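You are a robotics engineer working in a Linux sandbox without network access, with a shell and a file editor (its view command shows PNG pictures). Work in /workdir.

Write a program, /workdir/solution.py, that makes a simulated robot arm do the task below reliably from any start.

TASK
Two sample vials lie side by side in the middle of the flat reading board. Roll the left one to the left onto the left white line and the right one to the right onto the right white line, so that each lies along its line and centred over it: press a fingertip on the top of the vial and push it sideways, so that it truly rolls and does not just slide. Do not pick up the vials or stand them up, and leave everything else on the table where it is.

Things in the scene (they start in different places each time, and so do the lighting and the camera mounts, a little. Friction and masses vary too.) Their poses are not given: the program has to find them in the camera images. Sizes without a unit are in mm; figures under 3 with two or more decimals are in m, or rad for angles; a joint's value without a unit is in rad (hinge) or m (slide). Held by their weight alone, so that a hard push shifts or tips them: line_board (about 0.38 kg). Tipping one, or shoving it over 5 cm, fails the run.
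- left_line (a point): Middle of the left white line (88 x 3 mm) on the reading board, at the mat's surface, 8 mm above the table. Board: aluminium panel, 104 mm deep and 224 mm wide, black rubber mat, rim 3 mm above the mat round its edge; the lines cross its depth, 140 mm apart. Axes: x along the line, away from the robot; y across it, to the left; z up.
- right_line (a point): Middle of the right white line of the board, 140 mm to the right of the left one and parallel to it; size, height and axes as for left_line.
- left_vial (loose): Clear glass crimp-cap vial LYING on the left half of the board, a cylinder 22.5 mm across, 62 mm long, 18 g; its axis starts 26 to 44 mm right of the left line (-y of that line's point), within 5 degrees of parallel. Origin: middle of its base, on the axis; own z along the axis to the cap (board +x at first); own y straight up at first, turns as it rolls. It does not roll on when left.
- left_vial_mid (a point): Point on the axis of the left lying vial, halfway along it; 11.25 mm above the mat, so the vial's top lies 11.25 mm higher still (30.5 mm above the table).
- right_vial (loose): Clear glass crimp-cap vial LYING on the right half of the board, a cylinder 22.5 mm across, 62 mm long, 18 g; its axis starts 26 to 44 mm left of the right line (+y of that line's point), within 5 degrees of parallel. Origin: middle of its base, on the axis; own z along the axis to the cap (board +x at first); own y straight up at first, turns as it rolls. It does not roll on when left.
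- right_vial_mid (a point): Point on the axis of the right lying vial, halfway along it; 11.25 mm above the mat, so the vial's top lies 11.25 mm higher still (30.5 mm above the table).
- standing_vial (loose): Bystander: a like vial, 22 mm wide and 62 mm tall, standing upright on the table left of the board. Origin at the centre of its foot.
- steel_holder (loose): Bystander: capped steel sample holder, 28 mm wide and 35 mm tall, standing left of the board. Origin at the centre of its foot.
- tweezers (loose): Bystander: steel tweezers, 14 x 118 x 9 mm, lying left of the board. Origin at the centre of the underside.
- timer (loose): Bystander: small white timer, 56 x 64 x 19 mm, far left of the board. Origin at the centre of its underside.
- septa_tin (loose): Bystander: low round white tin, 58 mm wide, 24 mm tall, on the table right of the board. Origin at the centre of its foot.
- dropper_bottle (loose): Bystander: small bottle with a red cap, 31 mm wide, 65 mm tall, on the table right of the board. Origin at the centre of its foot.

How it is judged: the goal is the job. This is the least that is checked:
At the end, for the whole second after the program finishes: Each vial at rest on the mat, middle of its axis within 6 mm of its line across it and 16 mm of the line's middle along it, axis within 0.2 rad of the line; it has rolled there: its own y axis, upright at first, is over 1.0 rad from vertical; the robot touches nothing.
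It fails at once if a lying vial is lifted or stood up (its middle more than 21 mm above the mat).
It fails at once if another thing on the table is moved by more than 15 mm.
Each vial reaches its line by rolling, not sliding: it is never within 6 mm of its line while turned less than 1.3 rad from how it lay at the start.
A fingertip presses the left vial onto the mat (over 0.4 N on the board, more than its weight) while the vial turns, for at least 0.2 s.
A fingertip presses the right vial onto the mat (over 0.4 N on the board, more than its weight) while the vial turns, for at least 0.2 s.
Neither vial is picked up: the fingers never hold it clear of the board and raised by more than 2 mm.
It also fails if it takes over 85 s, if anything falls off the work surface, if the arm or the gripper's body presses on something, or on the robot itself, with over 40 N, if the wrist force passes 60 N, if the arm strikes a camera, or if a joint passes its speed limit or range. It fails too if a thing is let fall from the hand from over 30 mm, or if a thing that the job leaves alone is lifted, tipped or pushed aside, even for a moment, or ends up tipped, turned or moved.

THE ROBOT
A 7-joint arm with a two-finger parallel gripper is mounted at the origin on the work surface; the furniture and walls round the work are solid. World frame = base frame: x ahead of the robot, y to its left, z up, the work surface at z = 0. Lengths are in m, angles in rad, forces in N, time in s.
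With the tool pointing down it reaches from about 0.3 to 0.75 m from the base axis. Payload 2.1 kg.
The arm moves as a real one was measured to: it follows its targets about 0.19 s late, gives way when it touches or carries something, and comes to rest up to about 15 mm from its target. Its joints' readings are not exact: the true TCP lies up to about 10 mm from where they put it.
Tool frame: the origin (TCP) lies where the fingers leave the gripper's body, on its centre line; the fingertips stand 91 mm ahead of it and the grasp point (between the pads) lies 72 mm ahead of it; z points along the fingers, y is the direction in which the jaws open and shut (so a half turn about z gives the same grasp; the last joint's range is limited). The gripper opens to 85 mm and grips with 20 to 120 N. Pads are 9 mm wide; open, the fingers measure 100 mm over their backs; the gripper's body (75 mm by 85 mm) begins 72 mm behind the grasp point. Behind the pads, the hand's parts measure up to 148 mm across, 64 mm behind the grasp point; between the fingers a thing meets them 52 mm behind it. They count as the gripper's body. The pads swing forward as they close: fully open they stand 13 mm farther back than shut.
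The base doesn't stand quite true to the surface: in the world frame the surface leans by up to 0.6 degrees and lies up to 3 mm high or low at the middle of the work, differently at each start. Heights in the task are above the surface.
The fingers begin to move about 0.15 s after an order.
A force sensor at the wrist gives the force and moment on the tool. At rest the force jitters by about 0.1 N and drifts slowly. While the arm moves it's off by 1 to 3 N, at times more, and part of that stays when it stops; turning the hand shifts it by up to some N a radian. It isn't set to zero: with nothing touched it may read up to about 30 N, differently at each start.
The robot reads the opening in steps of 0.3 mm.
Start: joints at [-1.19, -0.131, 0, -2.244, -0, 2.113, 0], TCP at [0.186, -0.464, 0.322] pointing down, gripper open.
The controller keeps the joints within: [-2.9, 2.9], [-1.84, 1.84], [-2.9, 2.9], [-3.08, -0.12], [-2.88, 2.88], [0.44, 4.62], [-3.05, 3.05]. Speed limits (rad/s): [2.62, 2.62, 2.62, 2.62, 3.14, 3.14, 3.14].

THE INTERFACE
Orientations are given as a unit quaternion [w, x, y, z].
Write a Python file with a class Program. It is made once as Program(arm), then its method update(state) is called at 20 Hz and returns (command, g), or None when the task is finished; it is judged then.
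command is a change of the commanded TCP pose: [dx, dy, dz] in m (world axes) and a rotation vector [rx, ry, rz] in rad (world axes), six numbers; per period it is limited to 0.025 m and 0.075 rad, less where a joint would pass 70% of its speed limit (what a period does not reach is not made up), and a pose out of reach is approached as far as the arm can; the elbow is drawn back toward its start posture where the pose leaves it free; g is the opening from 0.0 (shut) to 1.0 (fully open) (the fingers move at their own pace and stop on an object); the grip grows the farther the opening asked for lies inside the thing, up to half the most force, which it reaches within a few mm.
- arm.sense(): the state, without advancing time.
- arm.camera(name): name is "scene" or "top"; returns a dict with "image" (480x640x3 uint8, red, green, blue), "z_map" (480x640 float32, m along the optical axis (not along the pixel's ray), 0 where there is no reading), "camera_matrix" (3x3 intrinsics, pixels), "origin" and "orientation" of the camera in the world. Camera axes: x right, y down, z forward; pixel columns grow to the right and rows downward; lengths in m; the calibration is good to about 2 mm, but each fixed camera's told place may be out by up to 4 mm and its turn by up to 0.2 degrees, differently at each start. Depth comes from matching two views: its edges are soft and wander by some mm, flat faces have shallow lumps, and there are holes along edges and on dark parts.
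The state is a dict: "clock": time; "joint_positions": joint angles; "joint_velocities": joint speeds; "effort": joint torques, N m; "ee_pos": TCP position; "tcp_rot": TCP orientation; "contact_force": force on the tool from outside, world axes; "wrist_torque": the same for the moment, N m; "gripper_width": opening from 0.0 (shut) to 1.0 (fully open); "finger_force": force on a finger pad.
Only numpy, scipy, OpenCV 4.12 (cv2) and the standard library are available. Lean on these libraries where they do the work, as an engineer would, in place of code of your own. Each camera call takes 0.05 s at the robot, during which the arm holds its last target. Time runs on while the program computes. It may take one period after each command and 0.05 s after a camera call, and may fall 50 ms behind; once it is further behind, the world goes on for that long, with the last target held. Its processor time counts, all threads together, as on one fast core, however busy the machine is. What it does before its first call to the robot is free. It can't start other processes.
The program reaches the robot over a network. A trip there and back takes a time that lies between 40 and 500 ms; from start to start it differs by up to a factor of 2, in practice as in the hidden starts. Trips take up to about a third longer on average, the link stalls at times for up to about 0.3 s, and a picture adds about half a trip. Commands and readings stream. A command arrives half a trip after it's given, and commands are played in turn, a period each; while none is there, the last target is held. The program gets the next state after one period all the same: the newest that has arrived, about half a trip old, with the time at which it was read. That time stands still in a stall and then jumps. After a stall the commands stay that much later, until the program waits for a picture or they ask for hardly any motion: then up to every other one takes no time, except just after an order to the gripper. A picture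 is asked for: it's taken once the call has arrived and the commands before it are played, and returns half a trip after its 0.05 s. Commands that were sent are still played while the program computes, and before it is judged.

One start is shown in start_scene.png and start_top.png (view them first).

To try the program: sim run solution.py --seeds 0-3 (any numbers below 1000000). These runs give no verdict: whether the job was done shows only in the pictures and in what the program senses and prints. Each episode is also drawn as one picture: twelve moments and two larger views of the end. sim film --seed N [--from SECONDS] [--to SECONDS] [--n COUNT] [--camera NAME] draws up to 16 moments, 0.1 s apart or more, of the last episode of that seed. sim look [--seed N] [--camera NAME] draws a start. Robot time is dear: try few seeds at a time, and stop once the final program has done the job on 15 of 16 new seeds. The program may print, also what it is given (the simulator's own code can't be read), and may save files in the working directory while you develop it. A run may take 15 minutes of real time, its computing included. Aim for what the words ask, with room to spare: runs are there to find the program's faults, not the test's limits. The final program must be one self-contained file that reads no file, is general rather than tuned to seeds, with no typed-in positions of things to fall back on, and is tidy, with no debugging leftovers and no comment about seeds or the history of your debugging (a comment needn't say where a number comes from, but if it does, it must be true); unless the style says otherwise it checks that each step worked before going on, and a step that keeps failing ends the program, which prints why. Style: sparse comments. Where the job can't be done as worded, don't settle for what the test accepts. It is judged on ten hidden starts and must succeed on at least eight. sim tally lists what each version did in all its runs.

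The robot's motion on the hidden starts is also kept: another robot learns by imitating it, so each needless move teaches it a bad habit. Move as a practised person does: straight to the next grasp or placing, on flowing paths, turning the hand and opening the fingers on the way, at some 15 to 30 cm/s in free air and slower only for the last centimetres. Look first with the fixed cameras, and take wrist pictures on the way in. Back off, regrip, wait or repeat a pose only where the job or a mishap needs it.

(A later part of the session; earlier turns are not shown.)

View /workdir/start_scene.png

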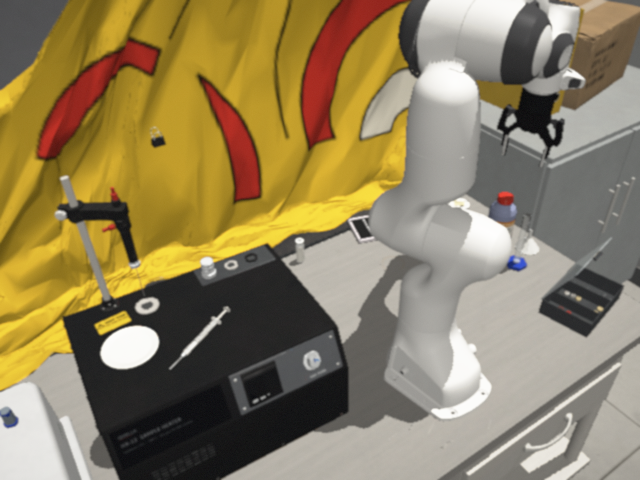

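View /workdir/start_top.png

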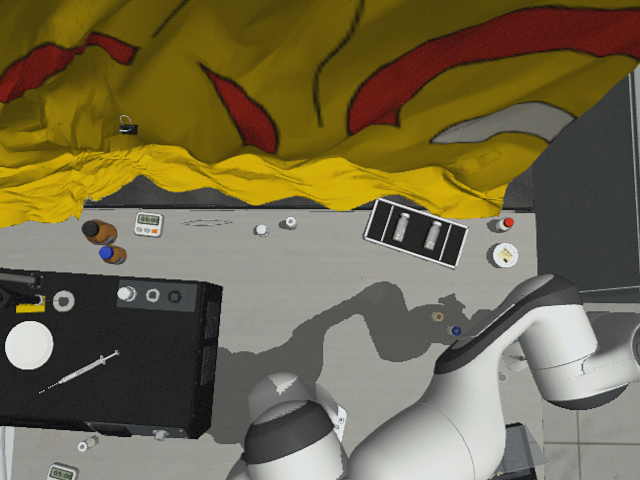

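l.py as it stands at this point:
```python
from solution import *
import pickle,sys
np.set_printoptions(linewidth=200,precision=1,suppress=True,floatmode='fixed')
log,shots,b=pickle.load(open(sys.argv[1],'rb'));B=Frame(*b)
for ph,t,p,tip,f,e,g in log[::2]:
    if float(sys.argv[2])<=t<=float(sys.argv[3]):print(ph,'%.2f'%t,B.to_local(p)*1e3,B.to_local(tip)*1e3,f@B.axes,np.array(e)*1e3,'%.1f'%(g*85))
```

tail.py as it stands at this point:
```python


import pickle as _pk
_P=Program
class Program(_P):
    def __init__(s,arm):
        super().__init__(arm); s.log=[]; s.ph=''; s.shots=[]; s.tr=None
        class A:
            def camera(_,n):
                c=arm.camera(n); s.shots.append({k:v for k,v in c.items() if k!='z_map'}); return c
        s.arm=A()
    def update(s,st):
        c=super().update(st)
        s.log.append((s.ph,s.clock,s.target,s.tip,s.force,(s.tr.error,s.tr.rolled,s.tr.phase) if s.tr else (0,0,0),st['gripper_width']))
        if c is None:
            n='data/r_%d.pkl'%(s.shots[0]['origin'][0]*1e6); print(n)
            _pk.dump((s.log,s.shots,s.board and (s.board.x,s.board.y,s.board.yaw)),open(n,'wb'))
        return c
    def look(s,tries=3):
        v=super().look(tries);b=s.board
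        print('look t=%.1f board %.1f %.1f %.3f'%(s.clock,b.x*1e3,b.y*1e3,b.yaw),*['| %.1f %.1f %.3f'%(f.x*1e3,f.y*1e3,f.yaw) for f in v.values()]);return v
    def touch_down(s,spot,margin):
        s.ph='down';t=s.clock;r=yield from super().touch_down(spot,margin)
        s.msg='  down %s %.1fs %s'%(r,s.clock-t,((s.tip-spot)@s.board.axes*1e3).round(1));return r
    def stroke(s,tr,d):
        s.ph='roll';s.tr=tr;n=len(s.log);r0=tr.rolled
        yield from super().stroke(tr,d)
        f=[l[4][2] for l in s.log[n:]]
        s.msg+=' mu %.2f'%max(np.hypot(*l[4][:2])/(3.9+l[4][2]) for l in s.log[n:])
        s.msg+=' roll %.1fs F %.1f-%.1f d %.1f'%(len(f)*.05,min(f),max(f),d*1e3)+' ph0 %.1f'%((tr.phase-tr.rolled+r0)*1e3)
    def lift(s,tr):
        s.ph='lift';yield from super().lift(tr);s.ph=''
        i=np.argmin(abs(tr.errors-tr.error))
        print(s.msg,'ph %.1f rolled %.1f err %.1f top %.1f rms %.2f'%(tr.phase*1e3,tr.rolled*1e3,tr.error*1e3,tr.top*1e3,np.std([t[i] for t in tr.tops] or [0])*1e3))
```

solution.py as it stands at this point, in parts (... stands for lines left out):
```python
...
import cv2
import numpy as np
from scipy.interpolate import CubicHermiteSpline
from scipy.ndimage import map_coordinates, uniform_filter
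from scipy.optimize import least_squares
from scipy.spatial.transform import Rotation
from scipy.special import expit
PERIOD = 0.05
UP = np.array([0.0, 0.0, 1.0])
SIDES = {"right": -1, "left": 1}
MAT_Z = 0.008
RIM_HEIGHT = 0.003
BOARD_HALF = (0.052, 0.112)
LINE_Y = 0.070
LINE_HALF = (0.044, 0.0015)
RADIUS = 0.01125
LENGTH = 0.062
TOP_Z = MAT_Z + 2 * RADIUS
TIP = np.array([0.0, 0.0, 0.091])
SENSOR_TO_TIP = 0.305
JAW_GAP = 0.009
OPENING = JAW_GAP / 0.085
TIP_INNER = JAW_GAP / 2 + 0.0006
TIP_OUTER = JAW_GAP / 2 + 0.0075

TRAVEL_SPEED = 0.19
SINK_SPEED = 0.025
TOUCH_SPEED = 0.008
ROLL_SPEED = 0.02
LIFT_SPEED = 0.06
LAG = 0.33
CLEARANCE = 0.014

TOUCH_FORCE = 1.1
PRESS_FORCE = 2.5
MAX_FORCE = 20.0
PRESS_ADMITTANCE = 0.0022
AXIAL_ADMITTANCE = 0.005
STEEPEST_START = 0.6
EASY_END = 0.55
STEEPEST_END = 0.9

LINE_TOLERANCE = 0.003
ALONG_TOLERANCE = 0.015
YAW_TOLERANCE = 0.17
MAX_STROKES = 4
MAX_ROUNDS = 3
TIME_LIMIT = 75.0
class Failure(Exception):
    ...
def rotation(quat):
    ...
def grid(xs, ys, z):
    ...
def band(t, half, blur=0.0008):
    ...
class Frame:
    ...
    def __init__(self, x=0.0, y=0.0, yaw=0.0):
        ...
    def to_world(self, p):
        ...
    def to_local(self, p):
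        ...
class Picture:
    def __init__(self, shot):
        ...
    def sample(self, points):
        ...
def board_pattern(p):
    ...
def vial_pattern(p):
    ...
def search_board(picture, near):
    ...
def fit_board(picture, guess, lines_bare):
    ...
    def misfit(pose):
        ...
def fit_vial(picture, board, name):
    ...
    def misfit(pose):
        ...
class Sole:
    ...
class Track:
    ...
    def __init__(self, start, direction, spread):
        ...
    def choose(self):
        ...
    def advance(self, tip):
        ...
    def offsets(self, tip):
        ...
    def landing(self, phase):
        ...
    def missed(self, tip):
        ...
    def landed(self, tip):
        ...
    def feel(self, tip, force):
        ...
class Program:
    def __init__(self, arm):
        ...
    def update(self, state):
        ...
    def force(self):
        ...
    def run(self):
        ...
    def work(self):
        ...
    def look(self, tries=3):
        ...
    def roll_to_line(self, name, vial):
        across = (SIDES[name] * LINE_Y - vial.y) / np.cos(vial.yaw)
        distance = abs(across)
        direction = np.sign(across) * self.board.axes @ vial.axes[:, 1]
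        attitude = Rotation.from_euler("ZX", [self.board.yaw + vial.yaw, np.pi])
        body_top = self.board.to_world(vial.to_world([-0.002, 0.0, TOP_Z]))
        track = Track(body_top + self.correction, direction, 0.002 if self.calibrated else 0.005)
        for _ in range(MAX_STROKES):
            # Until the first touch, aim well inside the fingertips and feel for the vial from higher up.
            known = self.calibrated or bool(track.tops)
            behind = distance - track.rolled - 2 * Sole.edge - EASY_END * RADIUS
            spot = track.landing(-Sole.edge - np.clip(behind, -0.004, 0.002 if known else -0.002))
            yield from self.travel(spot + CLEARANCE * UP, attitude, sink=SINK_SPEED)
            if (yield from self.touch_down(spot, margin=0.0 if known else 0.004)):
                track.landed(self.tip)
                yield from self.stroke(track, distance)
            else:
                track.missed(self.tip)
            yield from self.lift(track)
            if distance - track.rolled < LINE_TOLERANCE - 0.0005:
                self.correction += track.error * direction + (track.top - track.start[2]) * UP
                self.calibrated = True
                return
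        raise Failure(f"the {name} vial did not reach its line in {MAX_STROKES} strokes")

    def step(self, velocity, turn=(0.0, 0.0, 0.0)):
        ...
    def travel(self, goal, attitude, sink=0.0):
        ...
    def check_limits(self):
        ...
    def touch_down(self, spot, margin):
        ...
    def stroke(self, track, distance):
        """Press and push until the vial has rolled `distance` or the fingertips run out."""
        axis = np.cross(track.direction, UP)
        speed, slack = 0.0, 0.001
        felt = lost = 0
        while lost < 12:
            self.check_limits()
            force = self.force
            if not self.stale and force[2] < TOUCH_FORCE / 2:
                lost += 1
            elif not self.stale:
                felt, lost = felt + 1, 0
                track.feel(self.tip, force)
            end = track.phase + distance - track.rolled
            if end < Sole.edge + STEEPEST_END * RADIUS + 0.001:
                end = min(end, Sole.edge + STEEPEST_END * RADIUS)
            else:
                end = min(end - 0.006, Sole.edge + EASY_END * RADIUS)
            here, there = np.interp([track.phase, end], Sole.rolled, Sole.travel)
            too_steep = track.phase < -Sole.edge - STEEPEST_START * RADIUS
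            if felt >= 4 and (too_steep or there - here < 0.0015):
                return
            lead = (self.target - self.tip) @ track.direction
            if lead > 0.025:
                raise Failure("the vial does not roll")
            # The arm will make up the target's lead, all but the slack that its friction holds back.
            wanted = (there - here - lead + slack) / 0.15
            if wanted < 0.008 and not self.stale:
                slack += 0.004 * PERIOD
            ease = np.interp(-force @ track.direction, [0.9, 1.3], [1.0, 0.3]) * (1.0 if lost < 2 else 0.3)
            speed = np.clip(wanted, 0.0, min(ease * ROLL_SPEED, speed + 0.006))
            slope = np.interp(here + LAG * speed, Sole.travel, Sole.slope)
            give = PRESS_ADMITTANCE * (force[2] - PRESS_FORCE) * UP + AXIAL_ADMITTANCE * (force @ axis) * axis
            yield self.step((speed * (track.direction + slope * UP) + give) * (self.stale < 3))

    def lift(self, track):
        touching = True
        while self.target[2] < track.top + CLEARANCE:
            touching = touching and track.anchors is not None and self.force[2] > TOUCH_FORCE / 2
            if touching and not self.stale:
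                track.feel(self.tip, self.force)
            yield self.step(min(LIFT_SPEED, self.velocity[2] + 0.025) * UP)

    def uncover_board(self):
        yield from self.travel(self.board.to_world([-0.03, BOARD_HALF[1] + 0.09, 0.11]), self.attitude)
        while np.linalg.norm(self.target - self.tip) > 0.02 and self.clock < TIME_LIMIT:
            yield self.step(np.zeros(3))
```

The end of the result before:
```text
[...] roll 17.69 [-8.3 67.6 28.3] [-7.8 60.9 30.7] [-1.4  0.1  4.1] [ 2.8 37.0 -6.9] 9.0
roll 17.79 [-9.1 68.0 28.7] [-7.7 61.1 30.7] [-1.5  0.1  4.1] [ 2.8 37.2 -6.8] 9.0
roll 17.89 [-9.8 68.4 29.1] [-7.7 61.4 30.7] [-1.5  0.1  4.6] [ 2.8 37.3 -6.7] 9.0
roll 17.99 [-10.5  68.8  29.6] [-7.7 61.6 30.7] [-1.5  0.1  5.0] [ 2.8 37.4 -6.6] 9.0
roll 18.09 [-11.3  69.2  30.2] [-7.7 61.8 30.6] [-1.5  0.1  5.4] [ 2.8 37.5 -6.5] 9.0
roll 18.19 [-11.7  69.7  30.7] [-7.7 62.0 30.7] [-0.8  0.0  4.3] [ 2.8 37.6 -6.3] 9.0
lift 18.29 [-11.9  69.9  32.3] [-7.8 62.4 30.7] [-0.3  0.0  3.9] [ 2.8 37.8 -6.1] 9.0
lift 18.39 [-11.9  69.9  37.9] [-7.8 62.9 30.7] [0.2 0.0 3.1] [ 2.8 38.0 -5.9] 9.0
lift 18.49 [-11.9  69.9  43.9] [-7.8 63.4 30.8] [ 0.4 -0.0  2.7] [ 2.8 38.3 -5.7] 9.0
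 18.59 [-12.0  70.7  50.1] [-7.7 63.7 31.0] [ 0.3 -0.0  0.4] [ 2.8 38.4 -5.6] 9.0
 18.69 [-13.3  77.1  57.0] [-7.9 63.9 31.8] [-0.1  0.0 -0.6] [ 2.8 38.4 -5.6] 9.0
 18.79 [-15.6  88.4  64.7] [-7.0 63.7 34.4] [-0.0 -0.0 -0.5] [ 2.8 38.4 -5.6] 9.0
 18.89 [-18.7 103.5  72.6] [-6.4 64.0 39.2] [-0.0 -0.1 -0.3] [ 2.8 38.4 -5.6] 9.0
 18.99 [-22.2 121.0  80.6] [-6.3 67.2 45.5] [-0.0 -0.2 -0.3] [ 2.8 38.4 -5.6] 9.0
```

```bash
cd /workdir; python3 l.py data/r_236449.pkl 11.5 18 | grep -v '^ \|down'; echo; python3 l.py data/r_207415.pkl 3.5 16| grep -v '^ \|down'
```

```text
roll 11.89 [-2.2  8.6 28.0] [-5.5  7.0 32.2] [-0.3 -0.1  1.4] [  0.2   0.0 -14.2] 9.0
roll 11.99 [-2.5 10.1 27.9] [-5.4  6.6 32.1] [-0.6 -0.2  1.6] [  0.8  -0.2 -15.0] 9.0
roll 12.09 [-2.7 12.1 27.6] [-5.4  6.3 32.0] [-0.6 -0.2  1.6] [  1.0  -0.4 -15.4] 9.0
roll 12.19 [-3.2 14.1 27.6] [-5.4  6.3 32.0] [-0.9 -0.4  2.3] [  1.4  -0.3 -15.7] 9.0
roll 12.29 [-3.7 16.1 27.7] [-5.2  7.0 32.0] [-1.1 -0.5  3.3] [  1.8  -0.0 -15.8] 9.0
roll 12.39 [-4.2 18.1 28.0] [-4.6  8.2 32.0] [-0.7 -0.7  3.5] [  2.4   0.6 -15.9] 9.0
roll 12.49 [-4.8 20.1 28.5] [-3.9  9.6 32.1] [-1.2 -0.8  5.3] [  2.8   1.4 -15.5] 9.0
roll 12.58 [-5.4 22.1 29.3] [-3.3 10.9 32.1] [-1.4 -0.9  5.9] [  3.2   2.0 -15.3] 9.0
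roll 12.69 [-6.2 24.0 30.2] [-2.6 12.4 32.3] [-1.5 -0.8  6.8] [  3.4   2.8 -14.8] 9.0
roll 12.78 [-7.0 26.0 31.1] [-2.2 13.8 32.5] [-1.6 -0.7  6.6] [  3.6   3.5 -14.3] 9.0
roll 12.89 [-7.5 28.0 31.8] [-2.3 15.9 32.8] [-0.8 -0.4  5.2] [  3.8   4.6 -13.4] 9.0
roll 12.99 [-7.6 30.0 32.2] [-2.3 18.3 33.1] [-0.1 -0.1  4.4] [  3.8   5.8 -12.2] 9.0
roll 13.09 [-7.5 32.0 32.6] [-2.2 20.9 33.2] [0.3 0.1 3.5] [  3.8   7.1 -10.9] 9.0
roll 13.19 [-7.3 34.0 32.8] [-2.2 23.4 33.3] [0.4 0.1 3.3] [ 3.8  8.4 -9.7] 9.0
roll 13.29 [-7.1 36.0 32.9] [-2.1 25.6 33.3] [0.6 0.0 3.1] [ 3.8  9.4 -8.6] 9.0
roll 13.39 [-6.8 38.0 33.0] [-2.1 27.6 33.3] [0.6 0.0 2.8] [ 3.8 10.4 -7.6] 9.0
roll 13.49 [-6.5 40.0 32.9] [-2.0 29.5 33.3] [0.5 0.0 3.0] [ 3.8 11.4 -6.6] 9.0
roll 13.59 [-6.3 42.0 32.8] [-2.0 31.5 33.3] [0.4 0.1 2.8] [ 3.8 12.4 -5.6] 9.0
roll 13.69 [-6.1 44.0 32.5] [-1.9 33.5 33.2] [0.4 0.2 2.6] [ 3.8 13.4 -4.6] 9.0
roll 13.79 [-5.9 46.0 32.0] [-1.9 35.6 33.1] [0.4 0.3 2.3] [ 3.8 14.5 -3.6] 9.0
roll 13.88 [-5.7 48.0 32.4] [-1.8 37.6 32.8] [0.4 0.4 2.5] [ 3.8 15.5 -2.5] 9.0
roll 13.99 [-5.5 50.0 32.6] [-1.8 40.0 32.4] [0.5 0.4 2.2] [ 3.8 16.7 -1.3] 9.0
roll 14.09 [-5.6 52.0 33.1] [-1.7 42.0 32.2] [-0.4 -0.7  4.0] [ 3.4 17.7  0.1] 9.0
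roll 14.19 [-5.6 54.0 33.3] [-1.7 43.1 32.5] [ 0.1 -0.6  3.1] [ 3.4 18.3  0.7] 9.0
roll 14.29 [-5.7 56.0 33.6] [-1.7 44.4 32.7] [-0.2 -0.6  3.4] [ 3.4 19.0  1.4] 9.0
roll 14.39 [-5.8 58.0 33.7] [-1.6 46.2 33.0] [-0.1 -0.4  3.0] [ 3.4 19.9  2.3] 9.0
roll 14.49 [-5.8 60.0 33.7] [-1.6 48.3 33.2] [-0.0 -0.3  2.8] [ 3.4 21.0  3.4] 9.0
roll 14.59 [-5.8 62.0 33.7] [-1.6 50.6 33.4] [ 0.2 -0.1  2.4] [ 3.4 22.1  4.5] 9.0
roll 14.68 [-5.6 64.0 33.7] [-1.5 52.7 33.4] [ 0.2 -0.1  2.5] [ 3.4 23.2  5.6] 9.0
roll 14.79 [-5.5 66.0 33.7] [-1.5 55.1 33.4] [ 0.3 -0.1  2.5] [ 3.4 24.3  6.8] 9.0
roll 14.89 [-5.4 68.0 33.8] [-1.4 57.1 33.4] [ 0.2 -0.1  2.4] [ 3.4 25.4  7.8] 9.0
roll 14.99 [-5.2 70.0 33.8] [-1.4 59.0 33.4] [ 0.2 -0.1  2.7] [ 3.4 26.3  8.8] 9.0
roll 15.09 [-5.1 72.0 33.8] [-1.3 61.0 33.4] [ 0.2 -0.1  2.8] [ 3.4 27.3  9.7] 9.0
roll 15.19 [-5.0 74.0 33.6] [-1.3 62.9 33.4] [ 0.2 -0.0  2.2] [ 3.4 28.3 10.7] 9.0
roll 15.29 [-4.9 76.0 33.3] [-1.2 65.0 33.4] [0.3 0.0 2.1] [ 3.4 29.3 11.7] 9.0
roll 15.39 [-4.8 78.0 32.9] [-1.2 67.0 33.2] [0.3 0.1 2.4] [ 3.4 30.3 12.8] 9.0
roll 15.49 [-4.7 79.8 32.5] [-1.1 69.2 33.0] [0.2 0.2 2.3] [ 3.4 31.4 13.8] 9.0
roll 15.53 [-4.5 80.7 32.3] [-1.1 70.1 32.9] [0.2 0.2 2.1] [ 3.4 31.8 14.3] 9.0
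roll 15.69 [-4.4 81.2 32.0] [-1.1 73.4 32.5] [0.4 0.3 1.4] [ 3.4 33.6 16.0] 9.0
roll 15.79 [-4.1 81.6 31.6] [-1.1 75.1 32.2] [0.5 0.3 1.2] [ 3.4 34.5 16.9] 9.0
roll 15.89 [-3.8 82.0 31.1] [-1.2 76.3 32.0] [0.6 0.3 0.7] [ 3.4 35.0 17.5] 9.0
roll 15.99 [-3.5 82.4 30.7] [-1.1 77.0 31.9] [0.7 0.2 0.8] [ 3.4 35.4 17.9] 9.0
roll 16.08 [-3.2 82.8 30.1] [-1.2 77.5 31.7] [0.6 0.2 0.7] [ 3.4 35.7 18.1] 9.0
roll 16.19 [-2.9 83.2 29.6] [-1.3 78.1 31.6] [0.5 0.2 0.7] [ 3.4 36.0 18.4] 9.0
roll 16.28 [-2.7 83.7 29.0] [-1.5 78.6 31.4] [0.4 0.2 0.4] [ 3.4 36.1 18.6] 9.0
roll 16.39 [-2.5 84.3 28.4] [-1.7 79.3 31.2] [0.3 0.2 0.5] [ 3.4 36.1 18.6] 9.0
roll 16.49 [-2.4 84.9 27.7] [-1.9 79.9 31.0] [0.3 0.1 0.5] [ 3.4 36.1 18.6] 9.0
roll 16.59 [-2.3 85.5 27.0] [-2.2 80.5 30.8] [0.2 0.1 0.2] [ 3.4 36.1 18.6] 9.0
roll 16.69 [-2.2 86.1 26.3] [-2.5 81.2 30.5] [0.1 0.0 0.5] [ 3.4 36.1 18.6] 9.0
roll 16.78 [-2.1 86.7 25.6] [-2.8 81.9 30.2] [0.1 0.1 0.1] [ 3.4 36.1 18.6] 9.0
lift 16.89 [-2.1 87.0 26.1] [-2.7 82.8 29.7] [-0.0  0.2  0.6] [ 3.4 38.6 21.1] 9.0
lift 16.99 [-2.1 87.0 31.3] [-2.7 83.6 29.3] [-0.1  0.4  0.9] [ 3.4 39.1 21.6] 9.0
lift 17.09 [-2.1 87.0 37.3] [-2.7 84.5 28.9] [-0.1  0.5  0.9] [ 3.4 39.7 22.1] 9.0
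lift 17.19 [-2.1 87.0 43.3] [-2.7 85.0 28.9] [-0.1  0.1  0.0] [ 3.4 39.7 22.1] 9.0
lift 17.29 [-2.1 87.0 49.3] [-2.7 84.9 28.9] [-0.1  0.2  0.0] [ 3.4 39.7 22.1] 9.0

roll 3.93 [  2.7 -29.9  25.7] [ -4.0 -25.3  29.9] [-1.1  0.5  2.7] [  6.2  -0.0 -16.7] 9.0
roll 4.03 [  2.0 -31.8  25.8] [ -3.9 -25.2  29.9] [-1.1  0.5  2.4] [  6.4  -0.1 -17.0] 9.0
roll 4.13 [  1.3 -33.8  26.0] [ -4.0 -25.2  29.8] [-1.1  0.7  2.9] [  6.6  -0.1 -17.2] 9.0
roll 4.23 [  0.6 -35.7  26.4] [ -4.0 -25.5  29.8] [-1.2  0.9  3.5] [  7.0   0.1 -17.5] 9.0
roll 4.33 [ -0.2 -37.4  26.9] [ -4.0 -26.6  29.9] [-1.6  1.1  4.5] [  7.4   0.7 -17.4] 9.0
roll 4.43 [ -1.2 -38.9  27.6] [ -4.0 -28.5  30.2] [-1.7  1.1  5.1] [  7.6   1.7 -16.6] 9.0
roll 4.53 [ -2.0 -40.7  28.2] [ -3.9 -30.9  30.6] [-1.8  1.0  5.3] [-10.4   2.9   3.1] 9.0
roll 4.63 [ -3.1 -42.7  29.1] [ -4.1 -33.6  30.9] [-2.1  0.9  6.4] [-10.4   4.2   4.5] 9.0
roll 4.73 [ -4.1 -44.6  30.0] [ -4.3 -35.9  31.2] [-1.8  0.6  6.3] [  8.2   5.5 -13.5] 9.0
roll 4.83 [ -4.7 -46.6  30.4] [ -4.6 -38.3  31.5] [-0.6  0.2  4.1] [-10.4   6.6   6.8] 9.0
roll 4.93 [ -4.5 -48.6  30.3] [ -4.9 -40.6  31.7] [0.8 0.0 1.1] [  8.4   7.9 -11.3] 9.0
roll 5.03 [ -4.2 -49.9  29.8] [ -5.4 -42.6  31.7] [0.8 0.0 0.4] [  8.4   7.9 -11.3] 9.0
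roll 5.13 [ -3.8 -50.8  29.4] [ -6.0 -44.5  31.6] [0.8 0.0 0.8] [ 8.4  9.9 -9.4] 9.0
roll 5.23 [ -3.6 -52.7  28.9] [ -6.6 -46.4  31.7] [0.6 0.0 0.6] [ 8.4 10.8 -8.4] 9.0
roll 5.33 [ -3.4 -54.7  28.5] [ -7.1 -48.0  31.6] [0.6 0.0 0.5] [ 8.4 11.3 -8.0] 9.0
roll 5.43 [ -3.2 -55.7  28.0] [ -7.5 -49.1  31.7] [0.5 0.1 0.7] [ 8.4 12.2 -7.0] 9.0
roll 5.53 [ -3.0 -57.6  27.4] [ -7.8 -50.4  31.6] [0.5 0.0 0.6] [ 8.4 12.8 -6.4] 9.0
roll 5.63 [ -2.9 -59.6  26.8] [ -7.8 -52.0  31.5] [0.3 0.0 0.8] [ 8.4 13.7 -5.6] 9.0
roll 5.72 [ -3.0 -61.6  26.2] [ -7.8 -53.5  31.4] [-0.1  0.0  1.5] [ 8.4 14.4 -4.8] 9.0
roll 5.83 [ -3.2 -63.6  25.6] [ -7.9 -55.3  31.2] [-0.1 -0.1  1.5] [ 8.4 15.3 -3.9] 9.0
roll 5.93 [ -3.3 -65.6  25.8] [ -8.0 -57.2  30.9] [-0.2 -0.1  1.5] [ 8.2 16.2 -2.7] 9.0
roll 6.03 [ -3.5 -67.6  26.0] [ -8.1 -59.2  30.5] [-0.2 -0.2  1.7] [ 8.2 17.3 -1.7] 9.0
roll 6.13 [ -4.0 -69.4  26.3] [ -8.1 -61.1  30.3] [-1.1  1.0  3.4] [ 7.4 18.2  0.2] 9.0
roll 6.22 [ -4.7 -71.0  26.8] [ -8.1 -62.2  30.5] [-1.4  1.1  4.2] [ 7.4 18.8  0.8] 9.0
roll 6.33 [ -5.6 -72.7  27.1] [ -8.2 -63.7  30.8] [-1.5  1.0  3.9] [ 7.4 19.6  1.5] 9.0
roll 6.43 [ -6.3 -74.7  27.4] [ -8.4 -65.5  31.0] [-1.1  0.7  3.4] [ 7.4 20.5  2.5] 9.0
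roll 6.53 [ -6.6 -76.7  27.3] [ -8.6 -67.5  31.3] [-0.2  0.3  1.9] [ 7.4 21.5  3.5] 9.0
roll 6.63 [ -6.6 -78.7  27.0] [ -8.8 -69.2  31.4] [0.4 0.2 1.1] [ 7.4 22.4  4.3] 9.0
roll 6.73 [ -6.5 -80.7  26.7] [ -8.9 -71.0  31.4] [0.5 0.2 1.1] [ 7.4 23.3  5.2] 9.0
roll 6.83 [ -6.3 -82.7  26.4] [ -9.0 -72.9  31.4] [0.5 0.2 1.4] [ 7.4 24.2  6.2] 9.0
roll 6.93 [ -6.3 -84.7  26.3] [ -9.1 -74.9  31.4] [0.2 0.2 2.1] [ 7.4 25.2  7.2] 9.0
roll 7.03 [ -6.4 -86.7  26.2] [ -9.2 -77.0  31.4] [-0.0  0.2  2.1] [ 7.4 26.3  8.2] 9.0
roll 7.13 [ -6.6 -88.7  26.2] [ -9.3 -79.2  31.4] [-0.3  0.3  2.5] [ 7.4 27.3  9.3] 9.0
roll 7.23 [ -6.8 -90.7  26.1] [ -9.4 -81.2  31.3] [-0.3  0.3  2.5] [ 7.4 28.4 10.4] 9.0
roll 7.33 [ -7.1 -92.7  25.9] [ -9.5 -83.3  31.3] [-0.3  0.2  2.0] [ 7.4 29.4 11.4] 9.0
roll 7.43 [ -7.3 -94.7  25.5] [ -9.6 -85.4  31.1] [-0.2  0.1  2.3] [ 7.4 30.5 12.4] 9.0
roll 7.53 [ -7.5 -96.2  25.2] [ -9.8 -87.3  31.0] [-0.1  0.0  2.2] [ 7.4 31.4 13.4] 9.0
roll 7.63 [ -7.5 -96.9  25.0] [ -9.9 -89.6  30.7] [-0.0 -0.1  1.7] [ 7.4 32.6 14.6] 9.0
roll 7.73 [ -7.5 -97.3  24.7] [-10.1 -91.7  30.3] [ 0.0 -0.1  1.5] [ 7.4 33.7 15.6] 9.0
roll 7.83 [ -7.5 -97.8  24.4] [-10.2 -93.6  30.0] [ 0.1 -0.2  1.7] [ 7.4 34.6 16.6] 9.0
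lift 7.92 [ -7.5 -98.0  25.4] [-10.3 -94.8  29.6] [-0.0 -0.3  1.9] [ 7.4 35.3 17.2] 9.0
lift 8.03 [ -7.5 -98.0  30.7] [-10.3 -95.7  29.4] [-0.1 -0.3  2.2] [ 7.4 35.7 17.7] 9.0
lift 8.13 [ -7.5 -98.0  36.7] [-10.3 -96.3  29.3] [-0.2 -0.4  2.3] [ 7.4 36.0 18.0] 9.0
lift 8.23 [ -7.5 -98.0  42.7] [-10.3 -96.6  29.3] [-0.4 -0.2  1.3] [ 7.4 36.2 18.2] 9.0
roll 10.93 [ 1.6 16.3 25.4] [-1.7 13.8 30.6] [-0.6 -0.1  1.7] [  0.4  -0.0 -14.9] 9.0
roll 11.03 [ 1.4 18.2 25.2] [-1.7 13.5 30.6] [-0.6 -0.1  1.4] [  0.8  -0.2 -15.4] 9.0
roll 11.13 [ 1.1 20.2 25.1] [-1.7 13.4 30.5] [-0.9 -0.2  2.3] [  1.0  -0.2 -15.7] 9.0
roll 11.22 [ 0.7 22.2 25.1] [-1.7 13.2 30.4] [-1.1 -0.3  2.6] [  1.0  -0.3 -15.8] 9.0
roll 11.33 [ 0.3 24.3 25.2] [-1.7 13.4 30.4] [-1.2 -0.5  2.8] [  1.4  -0.2 -16.1] 9.0
roll 11.43 [-0.3 26.3 25.6] [-1.5 14.2 30.4] [-1.5 -0.6  4.4] [  1.8   0.2 -16.1] 9.0
roll 11.53 [-1.0 27.9 26.3] [-1.0 15.5 30.4] [-1.8 -1.0  5.7] [  2.4   0.9 -16.1] 9.0
roll 11.63 [-1.9 29.0 27.3] [-0.5 16.9 30.5] [-2.0 -1.1  7.2] [  2.8   1.6 -15.8] 9.0
roll 11.73 [-2.9 30.1 28.6] [ 0.0 18.3 30.7] [-2.3 -1.0  7.7] [  3.0   2.3 -15.3] 9.0
roll 11.83 [-3.9 32.1 29.7] [ 0.6 20.1 31.0] [-2.4 -0.7  7.9] [  3.2   3.3 -14.5] 9.0
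roll 11.93 [-4.9 34.2 30.9] [ 1.0 22.0 31.3] [-2.3 -0.4  7.7] [  3.4   4.3 -13.8] 9.0
roll 12.03 [-5.6 36.2 31.8] [ 1.1 24.0 31.5] [-1.3 -0.1  5.9] [  3.4   5.3 -12.8] 9.0
roll 12.13 [-5.8 38.2 32.2] [ 1.2 26.0 31.7] [-0.4  0.0  4.2] [  3.4   6.3 -11.8] 9.0
roll 12.23 [-5.6 40.2 32.5] [ 1.3 27.9 31.8] [0.3 0.0 3.7] [  3.4   7.2 -10.8] 9.0
roll 12.32 [-5.1 42.2 32.6] [ 1.4 29.8 31.9] [ 0.8 -0.0  2.7] [ 3.4  8.2 -9.9] 9.0
roll 12.43 [-4.4 44.2 32.6] [ 1.5 32.1 31.9] [ 1.2 -0.0  2.3] [ 3.4  9.3 -8.7] 9.0
roll 12.53 [-3.7 46.1 32.5] [ 1.5 34.0 32.0] [ 1.2 -0.1  2.0] [ 3.4 10.3 -7.8] 9.0
roll 12.62 [-3.0 48.1 32.2] [ 1.4 36.0 32.0] [ 1.1 -0.0  2.0] [ 3.4 11.3 -6.7] 9.0
roll 12.73 [-2.4 50.1 31.8] [ 1.5 38.2 31.9] [ 1.0 -0.0  1.8] [ 3.6 12.4 -5.9] 9.0
roll 12.83 [-1.8 52.0 31.3] [ 1.6 40.3 31.9] [0.9 0.1 1.7] [ 3.6 13.4 -4.8] 9.0
roll 12.93 [-1.2 54.0 30.6] [ 1.7 42.2 31.7] [0.8 0.1 1.0] [ 3.6 14.4 -3.9] 9.0
roll 13.03 [-0.8 56.0 30.6] [ 1.4 44.5 31.4] [0.6 0.1 0.5] [ 3.6 15.0 -3.2] 9.0
roll 13.13 [-0.5 56.9 30.3] [ 1.1 46.6 31.1] [ 0.5 -0.1  0.8] [ 3.4 16.6 -1.4] 9.0
roll 13.23 [-0.3 58.7 30.6] [ 1.3 48.3 31.1] [-0.2 -0.8  3.7] [ 2.8 17.5  0.1] 9.0
roll 13.33 [-0.7 60.8 31.1] [ 1.6 49.6 31.3] [-1.5 -0.8  4.4] [ 2.8 18.1  0.8] 9.0
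roll 13.43 [-1.5 62.8 31.7] [ 1.8 50.8 31.5] [-1.8 -0.7  4.9] [ 2.8 18.8  1.4] 9.0
roll 13.53 [-2.3 64.9 32.3] [ 2.0 52.1 31.6] [-1.9 -0.6  5.2] [ 2.8 19.5  2.1] 9.0
roll 13.63 [-3.1 66.9 32.8] [ 2.3 53.8 31.8] [-1.8 -0.5  5.1] [ 2.8 20.3  3.0] 9.0
roll 13.73 [-3.7 69.0 33.3] [ 2.4 56.0 32.0] [-1.1 -0.2  4.1] [ 2.8 21.4  4.1] 9.0
roll 13.83 [-3.8 71.0 33.5] [ 2.5 58.4 32.1] [-0.4 -0.1  3.4] [ 2.8 22.6  5.3] 9.0
roll 13.93 [-3.7 73.0 33.6] [ 2.5 60.7 32.2] [ 0.1 -0.1  2.7] [ 2.8 23.8  6.4] 9.0
roll 14.03 [-3.2 75.0 33.4] [ 2.6 63.1 32.2] [ 0.8 -0.1  1.5] [ 2.8 25.0  7.6] 9.0
roll 14.13 [-2.6 76.9 33.2] [ 2.7 65.1 32.2] [ 1.0 -0.1  1.6] [ 2.8 26.0  8.6] 9.0
roll 14.23 [-2.0 78.9 33.0] [ 2.7 67.1 32.2] [ 0.9 -0.1  1.5] [ 2.8 27.0  9.6] 9.0
roll 14.33 [-1.5 80.0 32.7] [ 2.7 69.1 32.2] [ 0.9 -0.1  1.5] [ 2.8 28.0 10.6] 9.0
roll 14.43 [-1.0 80.5 32.4] [ 2.8 71.1 32.2] [ 0.9 -0.0  1.0] [ 2.8 29.0 11.6] 9.0
roll 14.53 [-0.6 81.2 32.0] [ 2.8 73.1 32.1] [0.8 0.0 0.5] [ 2.8 29.5 12.1] 9.0
roll 14.63 [-0.2 81.4 31.6] [ 2.6 75.2 31.9] [0.6 0.1 1.0] [ 2.8 31.0 13.6] 9.0
roll 14.73 [ 0.0 81.6 31.2] [ 2.4 76.8 31.8] [0.5 0.1 0.6] [ 2.8 31.8 14.5] 9.0
roll 14.83 [ 0.3 82.3 30.6] [ 2.2 77.9 31.6] [0.4 0.1 0.3] [ 2.8 31.8 14.5] 9.0
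roll 14.93 [ 0.5 82.9 30.0] [ 2.1 78.6 31.5] [0.4 0.1 0.0] [ 2.8 31.8 14.5] 9.0
roll 15.03 [ 0.7 83.5 29.4] [ 2.0 79.1 31.5] [0.3 0.1 0.2] [ 2.8 31.8 14.5] 9.0
roll 15.13 [ 0.9 84.1 28.8] [ 1.9 79.4 31.4] [0.4 0.1 0.4] [ 2.8 31.8 14.5] 9.0
roll 15.23 [ 1.1 84.7 28.2] [ 1.8 79.8 31.3] [0.2 0.0 0.3] [ 2.8 31.8 14.5] 9.0
roll 15.33 [ 1.3 85.2 27.7] [ 1.6 80.4 31.2] [0.3 0.0 0.4] [ 2.8 31.8 14.5] 9.0
lift 15.43 [ 1.3 85.2 30.9] [ 1.4 81.0 31.1] [0.2 0.0 0.4] [ 2.8 31.8 14.5] 9.0
lift 15.53 [ 1.3 85.2 36.9] [ 1.2 81.6 30.9] [0.2 0.0 0.4] [ 2.8 31.8 14.5] 9.0
lift 15.62 [ 1.3 85.2 42.9] [ 1.0 82.2 30.7] [0.2 0.0 0.6] [ 2.8 31.8 14.5] 9.0
lift 15.73 [ 1.3 85.2 48.9] [ 1.0 82.8 30.6] [0.2 0.1 0.6] [ 2.8 31.8 14.5] 9.0
```

```bash
cd /workdir; python3 - <<'E'
s=open('solution.py').read()
def rep(a,b):
    global s
    assert s.count(a)==1,a
    s=s.replace(a,b)
def between(a,b,new):
    global s
    i=s.index(a);j=s.index(b,i);s=s[:i]+new+s[j:]
rep("LAG = 0.33\n","LAG = 0.33\nSHOULDER_SLACK = 0.006\n")
rep("PRESS_FORCE = 2.5","PRESS_FORCE = 2.8")
rep("PRESS_ADMITTANCE = 0.0022","PRESS_ADMITTANCE = 0.002")
rep("AXIAL_ADMITTANCE = 0.005","AXIAL_ADMITTANCE = 0.005\nAXIAL_COUPLING = 0.35")
rep("0.002 if known else -0.002","0.0 if known else -0.004")
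between("        speed, slack = 0.0, 0.001","            end = track.phase",'''        forearm = np.r_[0.66 * self.tip[:2] / np.linalg.norm(self.tip[:2]), -0.75]
        speed, slack, shoulder = 0.0, 0.001, 0.0
        felt = light = 0
        while light < 20:
            self.check_limits()
            force = self.force
            if not self.stale:
                felt += 1
                light = light + 1 if force[2] < TOUCH_FORCE / 2 else 0
                track.feel(self.tip, force)
''')
rep("(1.0 if lost < 2 else 0.3)","(1.0 if light < 2 else 0.3)")
between("            give = PRESS","    def uncover",'''            glide = speed * (track.direction + slope * UP) * (self.stale < 3)
            # Motion back along the forearm reverses the shoulder, whose friction must first be taken up.
            take_up = np.clip(4.5 * PERIOD * glide @ forearm, -SHOULDER_SLACK - shoulder, -shoulder)
            shoulder += take_up
            excess = force[2] - PRESS_FORCE
            give = PRESS_ADMITTANCE * excess * UP + AXIAL_ADMITTANCE * (force @ axis + AXIAL_COUPLING * excess) * axis
            yield self.step(glide + take_up / PERIOD * forearm + give * (self.stale < 3))

    def lift(self, track, touching):
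        while self.target[2] < track.top + CLEARANCE:
            gap = self.tip[2] - track.top - np.interp(track.phase, Sole.rolled, Sole.height)
            touching = touching and (gap < 0.0003 or self.force[2] > TOUCH_FORCE)
            if touching and not self.stale:
                track.feel(self.tip, self.force)
            yield self.step(min(LIFT_SPEED, self.velocity[2] + 0.025) * UP)

''')
rep("        axis = np.cross(track.direction, UP)\n","        axis = np.cross(track.direction, UP)\n        axis *= np.sign(axis @ self.tip)\n")
rep("            if (yield from self.touch_down(spot, margin=0.0 if known else 0.004)):","            touching = yield from self.touch_down(spot, margin=0.0 if known else 0.004)\n            if touching:")
rep("self.lift(track)","self.lift(track, touching)")
open('solution.py','w').write(s)
s=open('tail.py').read()
rep("lift(s,tr)","lift(s,tr,t)");rep("lift(tr)","lift(tr,t)")
open('tail.py','w').write(s)
E
cat solution.py tail.py > dev.py; sim run dev.py --seeds 3-6;python3 l.py data/r_211764.pkl 8.5 19| grep -v '^ \|down'
```

```text
seed 3: ran (20.64 s, 0.15 s of it while the program computed)
  peaks (forces smoothed over 0.04 s; joint_speed as a share of its limit): {'wrist_N': 5.48, 'joint_speed': 0.14}
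  printed:
    look t=0.0 board 386.9 -256.6 -0.203 | 6.1 -42.2 0.003 | -1.6 31.6 -0.054
      down True 1.4s [-2.1  0.5  0.2] mu 0.21 roll 2.9s F 1.2-3.5 d 27.8 ph0 -11.5 ph 16.6 rolled 28.1 err 2.8 top 30.4 rms 0.27
      down True 1.2s [-1.5  0.1 -0.4] mu 0.22 roll 3.9s F 1.3-5.7 d 38.5 ph0 -14.8 ph 17.8 rolled 32.6 err 2.6 top 30.5 rms 0.22
      down True 1.1s [-3.3  0.8  0.2] mu 0.20 roll 2.1s F 0.7-4.8 d 38.5 ph0 -7.5 ph -1.8 rolled 38.3 err 2.6 top 30.6 rms 0.22
    look t=19.1 board 388.4 -256.7 -0.218 | 6.1 -71.0 0.003 | 0.7 70.0 -0.056
    right vial: -1.0 mm across its line, +6.1 mm along it, +0.003 rad askew
    left vial: +0.0 mm across its line, +0.7 mm along it, -0.056 rad askew
    Both vials lie on their lines.
    data/r_211764.pkl
seed 4: ran (21.75 s, 0.17 s of it while the program computed)
  peaks (forces smoothed over 0.04 s; joint_speed as a share of its limit): {'wrist_N': 7.2, 'joint_speed': 0.15}
  printed:
    look t=0.0 board 403.7 -233.3 -0.332 | 8.0 -34.5 -0.003 | 4.7 30.9 -0.053
      down True 0.7s [-4.3  2.4  6.2] mu 0.19 roll 4.1s F 1.3-4.8 d 35.5 ph0 -14.8 ph 21.6 rolled 36.4 err 4.2 top 37.0 rms 0.22
      down True 1.5s [-1.7 -0.1 -1. ] mu 0.22 roll 3.8s F 0.0-7.0 d 39.2 ph0 -15.2 ph 18.0 rolled 33.2 err 2.8 top 36.6 rms 0.20
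      down True 1.2s [-5.2 -0.3  0.1] mu 0.17 roll 2.0s F 1.3-3.4 d 39.2 ph0 -8.7 ph -2.6 rolled 39.3 err 2.8 top 36.6 rms 0.17
    look t=20.0 board 406.5 -233.9 -0.350 | 7.8 -71.5 -0.002 | 2.6 71.2 0.021
    right vial: -1.5 mm across its line, +7.8 mm along it, -0.002 rad askew
    left vial: +1.2 mm across its line, +2.6 mm along it, +0.021 rad askew
    Both vials lie on their lines.
    data/r_234984.pkl
seed 5: ran (26.42 s, 0.17 s of it while the program computed)
  peaks (forces smoothed over 0.04 s; joint_speed as a share of its limit): {'wrist_N': 6.55, 'joint_speed': 0.13}
  printed:
    look t=0.0 board 403.2 -212.8 -0.281 | -2.0 -27.8 -0.041 | -1.8 29.8 -0.073
      down True 1.4s [-2.   0.4  0.8] mu 0.18 roll 3.8s F 1.1-5.2 d 42.3 ph0 -12.5 ph 19.1 rolled 31.7 err 4.0 top 31.0 rms 0.26
      down True 1.2s [-2.6 -0.3  0.1] mu 0.17 roll 2.2s F 1.6-3.8 d 42.3 ph0 -7.8 ph 3.1 rolled 42.6 err 4.0 top 31.0 rms 0.24
      down True 1.2s [-1.7 -0.3  0. ] mu 0.19 roll 3.9s F 0.3-6.4 d 40.3 ph0 -14.8 ph 18.7 rolled 33.5 err 2.2 top 31.6 rms 0.25
      down True 1.1s [-4.7  0.2  0.3] mu 0.17 roll 2.0s F 0.7-3.7 d 40.3 ph0 -8.3 ph -1.7 rolled 40.5 err 2.6 top 31.7 rms 0.25
    look t=24.8 board 405.3 -213.0 -0.297 | -3.4 -70.9 -0.041 | -2.3 70.2 -0.024
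    right vial: -0.9 mm across its line, -3.4 mm along it, -0.041 rad askew
    left vial: +0.2 mm across its line, -2.3 mm along it, -0.024 rad askew
    Both vials lie on their lines.
    data/r_201136.pkl
seed 6: ran (17.15 s, 0.15 s of it while the program computed)
  peaks (forces smoothed over 0.04 s; joint_speed as a share of its limit): {'wrist_N': 6.46, 'joint_speed': 0.16}
  printed:
    look t=0.0 board 400.4 -248.0 -0.254 | 5.4 -40.3 0.059 | 9.4 36.5 -0.024
      down True 1.0s [-3.8  2.1  5.1] mu 0.23 roll 3.5s F 1.3-4.2 d 29.8 ph0 -14.7 ph 16.0 rolled 30.7 err 4.2 top 35.8 rms 0.16
      down True 1.5s [-1.9 -0.1 -0.8] mu 0.23 roll 4.0s F 0.4-6.1 d 33.5 ph0 -14.6 ph 19.1 rolled 33.7 err 2.2 top 35.5 rms 0.20
    look t=15.4 board 401.5 -248.1 -0.252 | 7.2 -71.8 0.056 | 9.1 70.7 -0.008
    right vial: -1.8 mm across its line, +7.2 mm along it, +0.056 rad askew
    left vial: +0.7 mm across its line, +9.1 mm along it, -0.008 rad askew
    Both vials lie on their lines.
    data/r_219332.pkl
seed 3 drawn, picture: /workdir/pics/film_19_3.png
seed 4 drawn, picture: /workdir/pics/film_19_4.png
seed 5 drawn, picture: /workdir/pics/film_19_5.png
seed 6 drawn, picture: /workdir/pics/film_19_6.png
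4 run
roll 9.40 [-4.3 18.6 25.6] [-7.6 16.8 30.0] [-0.4 -0.1  1.3] [  0.4   0.0 -12.5] 9.0
roll 9.50 [-5.6 20.4 26.4] [-7.5 16.6 29.9] [-0.6 -0.1  1.8] [  1.2  -0.1 -13.4] 9.0
roll 9.60 [-7.1 22.8 27.5] [-7.5 16.4 29.9] [-0.7 -0.1  1.9] [  1.4  -0.2 -13.8] 9.0
roll 9.70 [-8.6 25.2 28.6] [-7.5 16.3 29.8] [-0.9 -0.2  2.3] [  1.8  -0.3 -14.2] 9.0
roll 9.80 [-9.7 27.4 29.3] [-7.5 16.5 29.8] [-1.2 -0.3  2.7] [  2.4  -0.2 -14.7] 9.0
roll 9.90 [-10.1  29.4  29.7] [-7.4 17.3 29.7] [-2.0 -0.6  5.3] [  3.0   0.2 -14.9] 9.0
roll 10.00 [-10.5  31.5  30.1] [-7.2 18.3 29.8] [-1.6 -0.5  4.7] [  3.4   0.8 -14.8] 9.0
roll 10.10 [-10.6  33.5  30.4] [-7.3 20.2 30.1] [-0.6 -0.2  3.8] [  3.6   1.7 -14.1] 9.0
roll 10.20 [-10.6  35.5  30.6] [-7.2 22.7 30.3] [-0.5 -0.1  4.0] [  3.6   3.0 -12.8] 9.0
roll 10.29 [-10.6  37.5  30.7] [-7.1 25.1 30.5] [-0.1  0.0  3.3] [  3.6   4.2 -11.6] 9.0
roll 10.40 [-10.5  39.5  30.7] [-6.9 27.8 30.5] [-0.0  0.0  2.7] [  3.8   5.5 -10.5] 9.0
roll 10.50 [-10.4  41.5  30.8] [-6.8 29.9 30.5] [0.0 0.0 3.4] [ 3.8  6.6 -9.4] 9.0
roll 10.60 [-10.2  43.5  30.8] [-6.7 31.9 30.6] [0.1 0.0 2.8] [ 3.8  7.6 -8.5] 9.0
roll 10.70 [-10.2  45.5  30.6] [-6.7 33.8 30.6] [0.1 0.0 2.7] [ 3.8  8.5 -7.5] 9.0
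roll 10.80 [-10.0  47.4  30.4] [-6.6 35.7 30.6] [0.1 0.1 2.7] [ 3.8  9.5 -6.5] 9.0
roll 10.90 [-9.9 49.4 30.1] [-6.5 37.8 30.5] [0.2 0.2 2.5] [ 3.8 10.5 -5.5] 9.0
roll 11.00 [-9.8 51.4 29.7] [-6.4 39.9 30.3] [0.2 0.2 2.5] [ 3.8 11.6 -4.4] 9.0
roll 11.08 [-9.7 53.4 29.6] [-6.3 41.7 30.1] [0.3 0.3 2.1] [ 3.6 12.5 -3.3] 9.0
roll 11.20 [-9.6 55.4 29.9] [-6.2 44.3 29.7] [0.3 0.4 2.4] [ 3.6 13.8 -2.0] 9.0
roll 11.30 [-9.5 57.4 30.2] [-6.0 46.2 29.5] [-0.5 -0.7  3.5] [ 2.6 14.8  0.1] 9.0
roll 11.40 [-9.5 59.4 30.4] [-6.0 47.3 29.8] [-0.0 -0.6  2.6] [ 2.6 15.4  0.6] 9.0
roll 11.50 [-9.5 61.4 30.5] [-5.9 48.6 30.0] [-0.3 -0.6  3.0] [ 2.6 16.1  1.3] 9.0
roll 11.60 [-9.5 63.4 30.6] [-5.8 50.4 30.3] [-0.3 -0.5  3.1] [ 2.6 17.0  2.2] 9.0
roll 11.70 [-9.4 65.4 30.6] [-5.7 52.5 30.5] [-0.1 -0.3  3.2] [ 2.6 18.1  3.3] 9.0
roll 11.80 [-9.4 67.4 30.6] [-5.6 54.8 30.7] [-0.0 -0.2  2.8] [ 2.6 19.2  4.5] 9.0
roll 11.90 [-9.3 69.4 30.6] [-5.5 57.1 30.7] [ 0.0 -0.1  3.0] [ 2.6 20.4  5.6] 9.0
roll 12.00 [-9.2 71.4 30.6] [-5.4 59.3 30.8] [ 0.1 -0.1  2.9] [ 2.6 21.5  6.7] 9.0
roll 12.10 [-9.0 73.4 30.7] [-5.3 61.4 30.8] [ 0.1 -0.1  3.1] [ 2.6 22.5  7.8] 9.0
roll 12.20 [-8.9 75.4 30.7] [-5.2 63.4 30.8] [ 0.1 -0.1  2.9] [ 2.6 23.5  8.7] 9.0
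roll 12.30 [-8.7 77.4 30.7] [-5.1 65.3 30.8] [ 0.1 -0.1  3.1] [ 2.6 24.5  9.7] 9.0
roll 12.40 [-8.5 79.4 30.6] [-5.0 67.3 30.8] [ 0.1 -0.0  3.2] [ 2.6 25.5 10.7] 9.0
roll 12.50 [-8.4 81.0 30.5] [-4.9 69.3 30.7] [0.1 0.0 2.8] [ 2.6 26.5 11.7] 9.0
roll 12.60 [-8.3 81.6 30.4] [-4.8 71.5 30.6] [0.2 0.1 2.7] [ 2.6 27.6 12.8] 9.0
roll 12.70 [-8.3 82.1 30.3] [-4.7 73.6 30.4] [0.2 0.2 2.4] [ 2.6 28.6 13.9] 9.0
roll 12.80 [-8.2 82.6 30.1] [-4.7 75.7 30.1] [0.3 0.3 2.3] [ 2.6 29.7 14.9] 9.0
roll 12.90 [-8.2 83.0 29.9] [-4.6 77.3 29.9] [0.4 0.3 1.8] [ 2.6 30.5 15.7] 9.0
roll 12.99 [-8.2 83.4 29.6] [-4.6 78.3 29.8] [0.4 0.3 1.6] [ 2.6 31.0 16.2] 9.0
roll 13.10 [-8.2 83.8 29.3] [-4.6 78.9 29.7] [0.4 0.3 1.7] [ 2.6 31.3 16.6] 9.0
roll 13.20 [-8.2 84.2 28.9] [-4.6 79.4 29.6] [0.5 0.3 1.7] [ 2.6 31.6 16.8] 9.0
lift 13.30 [-8.2 84.2 32.4] [-4.6 79.9 29.5] [0.5 0.3 1.7] [ 2.6 31.8 17.1] 9.0
lift 13.39 [-8.2 84.2 38.4] [-4.5 80.4 29.4] [0.5 0.3 1.2] [ 2.6 32.1 17.4] 9.0
lift 13.50 [-8.2 84.2 44.4] [-4.5 81.1 29.2] [0.6 0.3 1.3] [ 2.6 32.5 17.7] 9.0
roll 15.49 [ 0.8 55.1 26.6] [-7.8 56.7 30.7] [-1.2  0.2  3.0] [ 2.6 32.6 -7.5] 9.0
roll 15.59 [-0.3 56.7 26.8] [-7.0 56.5 30.9] [-0.5  0.1  0.7] [ 2.6 32.5 -7.6] 9.0
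roll 15.69 [-1.5 58.9 27.5] [-6.6 56.4 30.7] [-1.3  0.2  2.9] [ 2.6 32.5 -7.7] 9.0
roll 15.79 [-2.6 61.1 28.1] [-6.2 56.3 30.8] [-1.2  0.2  2.9] [ 2.6 32.4 -7.7] 9.0
roll 15.90 [-3.7 63.3 28.8] [-6.2 56.3 30.7] [-1.3  0.2  3.0] [ 2.6 32.4 -7.7] 9.0
roll 16.00 [-4.9 65.5 29.5] [-6.2 56.3 30.7] [-1.3  0.2  3.0] [ 2.6 32.4 -7.7] 9.0
roll 16.10 [-6.1 67.5 30.1] [-6.1 56.4 30.7] [-1.3  0.1  2.9] [ 2.6 32.5 -7.6] 9.0
roll 16.20 [-6.7 68.5 30.3] [-5.9 57.2 30.7] [-1.2  0.0  3.2] [ 2.6 32.9 -7.2] 9.0
roll 16.30 [-7.1 69.1 30.5] [-5.6 58.7 30.7] [-1.3  0.1  3.9] [ 2.6 33.7 -6.5] 9.0
roll 16.40 [-7.6 69.6 30.8] [-5.3 60.5 30.7] [-1.6  0.2  4.8] [ 2.6 34.5 -5.6] 9.0
roll 16.50 [-8.0 70.1 31.1] [-5.1 61.9 30.7] [-1.1  0.2  4.2] [ 2.6 35.3 -4.9] 9.0
roll 16.60 [-8.3 70.5 31.2] [-5.1 62.9 30.7] [-0.7  0.2  3.3] [ 2.6 35.8 -4.3] 9.0
roll 16.70 [-8.4 70.9 31.3] [-5.1 63.5 30.7] [-0.4  0.2  3.3] [ 2.6 36.1 -4.0] 9.0
roll 16.80 [-8.6 71.4 31.2] [-5.1 63.9 30.7] [-0.1  0.1  2.4] [ 2.6 36.3 -3.8] 9.0
roll 16.90 [-8.6 71.8 31.1] [-5.1 64.3 30.7] [0.1 0.1 2.4] [ 2.6 36.5 -3.7] 9.0
roll 17.00 [-8.5 72.2 31.0] [-5.1 64.7 30.7] [0.2 0.1 2.5] [ 2.6 36.7 -3.5] 9.0
roll 17.10 [-8.5 72.6 30.8] [-5.1 65.0 30.6] [0.3 0.1 2.4] [ 2.6 36.8 -3.3] 9.0
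roll 17.20 [-8.4 73.0 30.7] [-5.0 65.4 30.6] [0.3 0.2 2.5] [ 2.6 37.0 -3.1] 9.0
roll 17.30 [-8.3 73.3 30.6] [-5.0 65.8 30.6] [0.3 0.2 2.6] [ 2.6 37.3 -2.9] 9.0
roll 17.40 [-8.2 73.7 30.5] [-5.0 66.3 30.5] [0.2 0.2 2.4] [ 2.6 37.5 -2.7] 9.0
roll 17.49 [-8.1 74.1 30.4] [-4.9 66.6 30.5] [0.2 0.2 2.7] [ 2.6 37.7 -2.5] 9.0
lift 17.60 [-8.1 74.1 34.0] [-4.9 67.1 30.4] [0.2 0.3 2.8] [ 2.6 37.9 -2.2] 9.0
lift 17.69 [-8.1 74.1 40.0] [-4.9 67.5 30.4] [0.2 0.3 2.9] [ 2.6 38.1 -2.0] 9.0
lift 17.80 [-8.1 74.1 46.0] [-4.8 68.0 30.4] [0.2 0.3 2.7] [ 2.6 38.3 -1.8] 9.0
```

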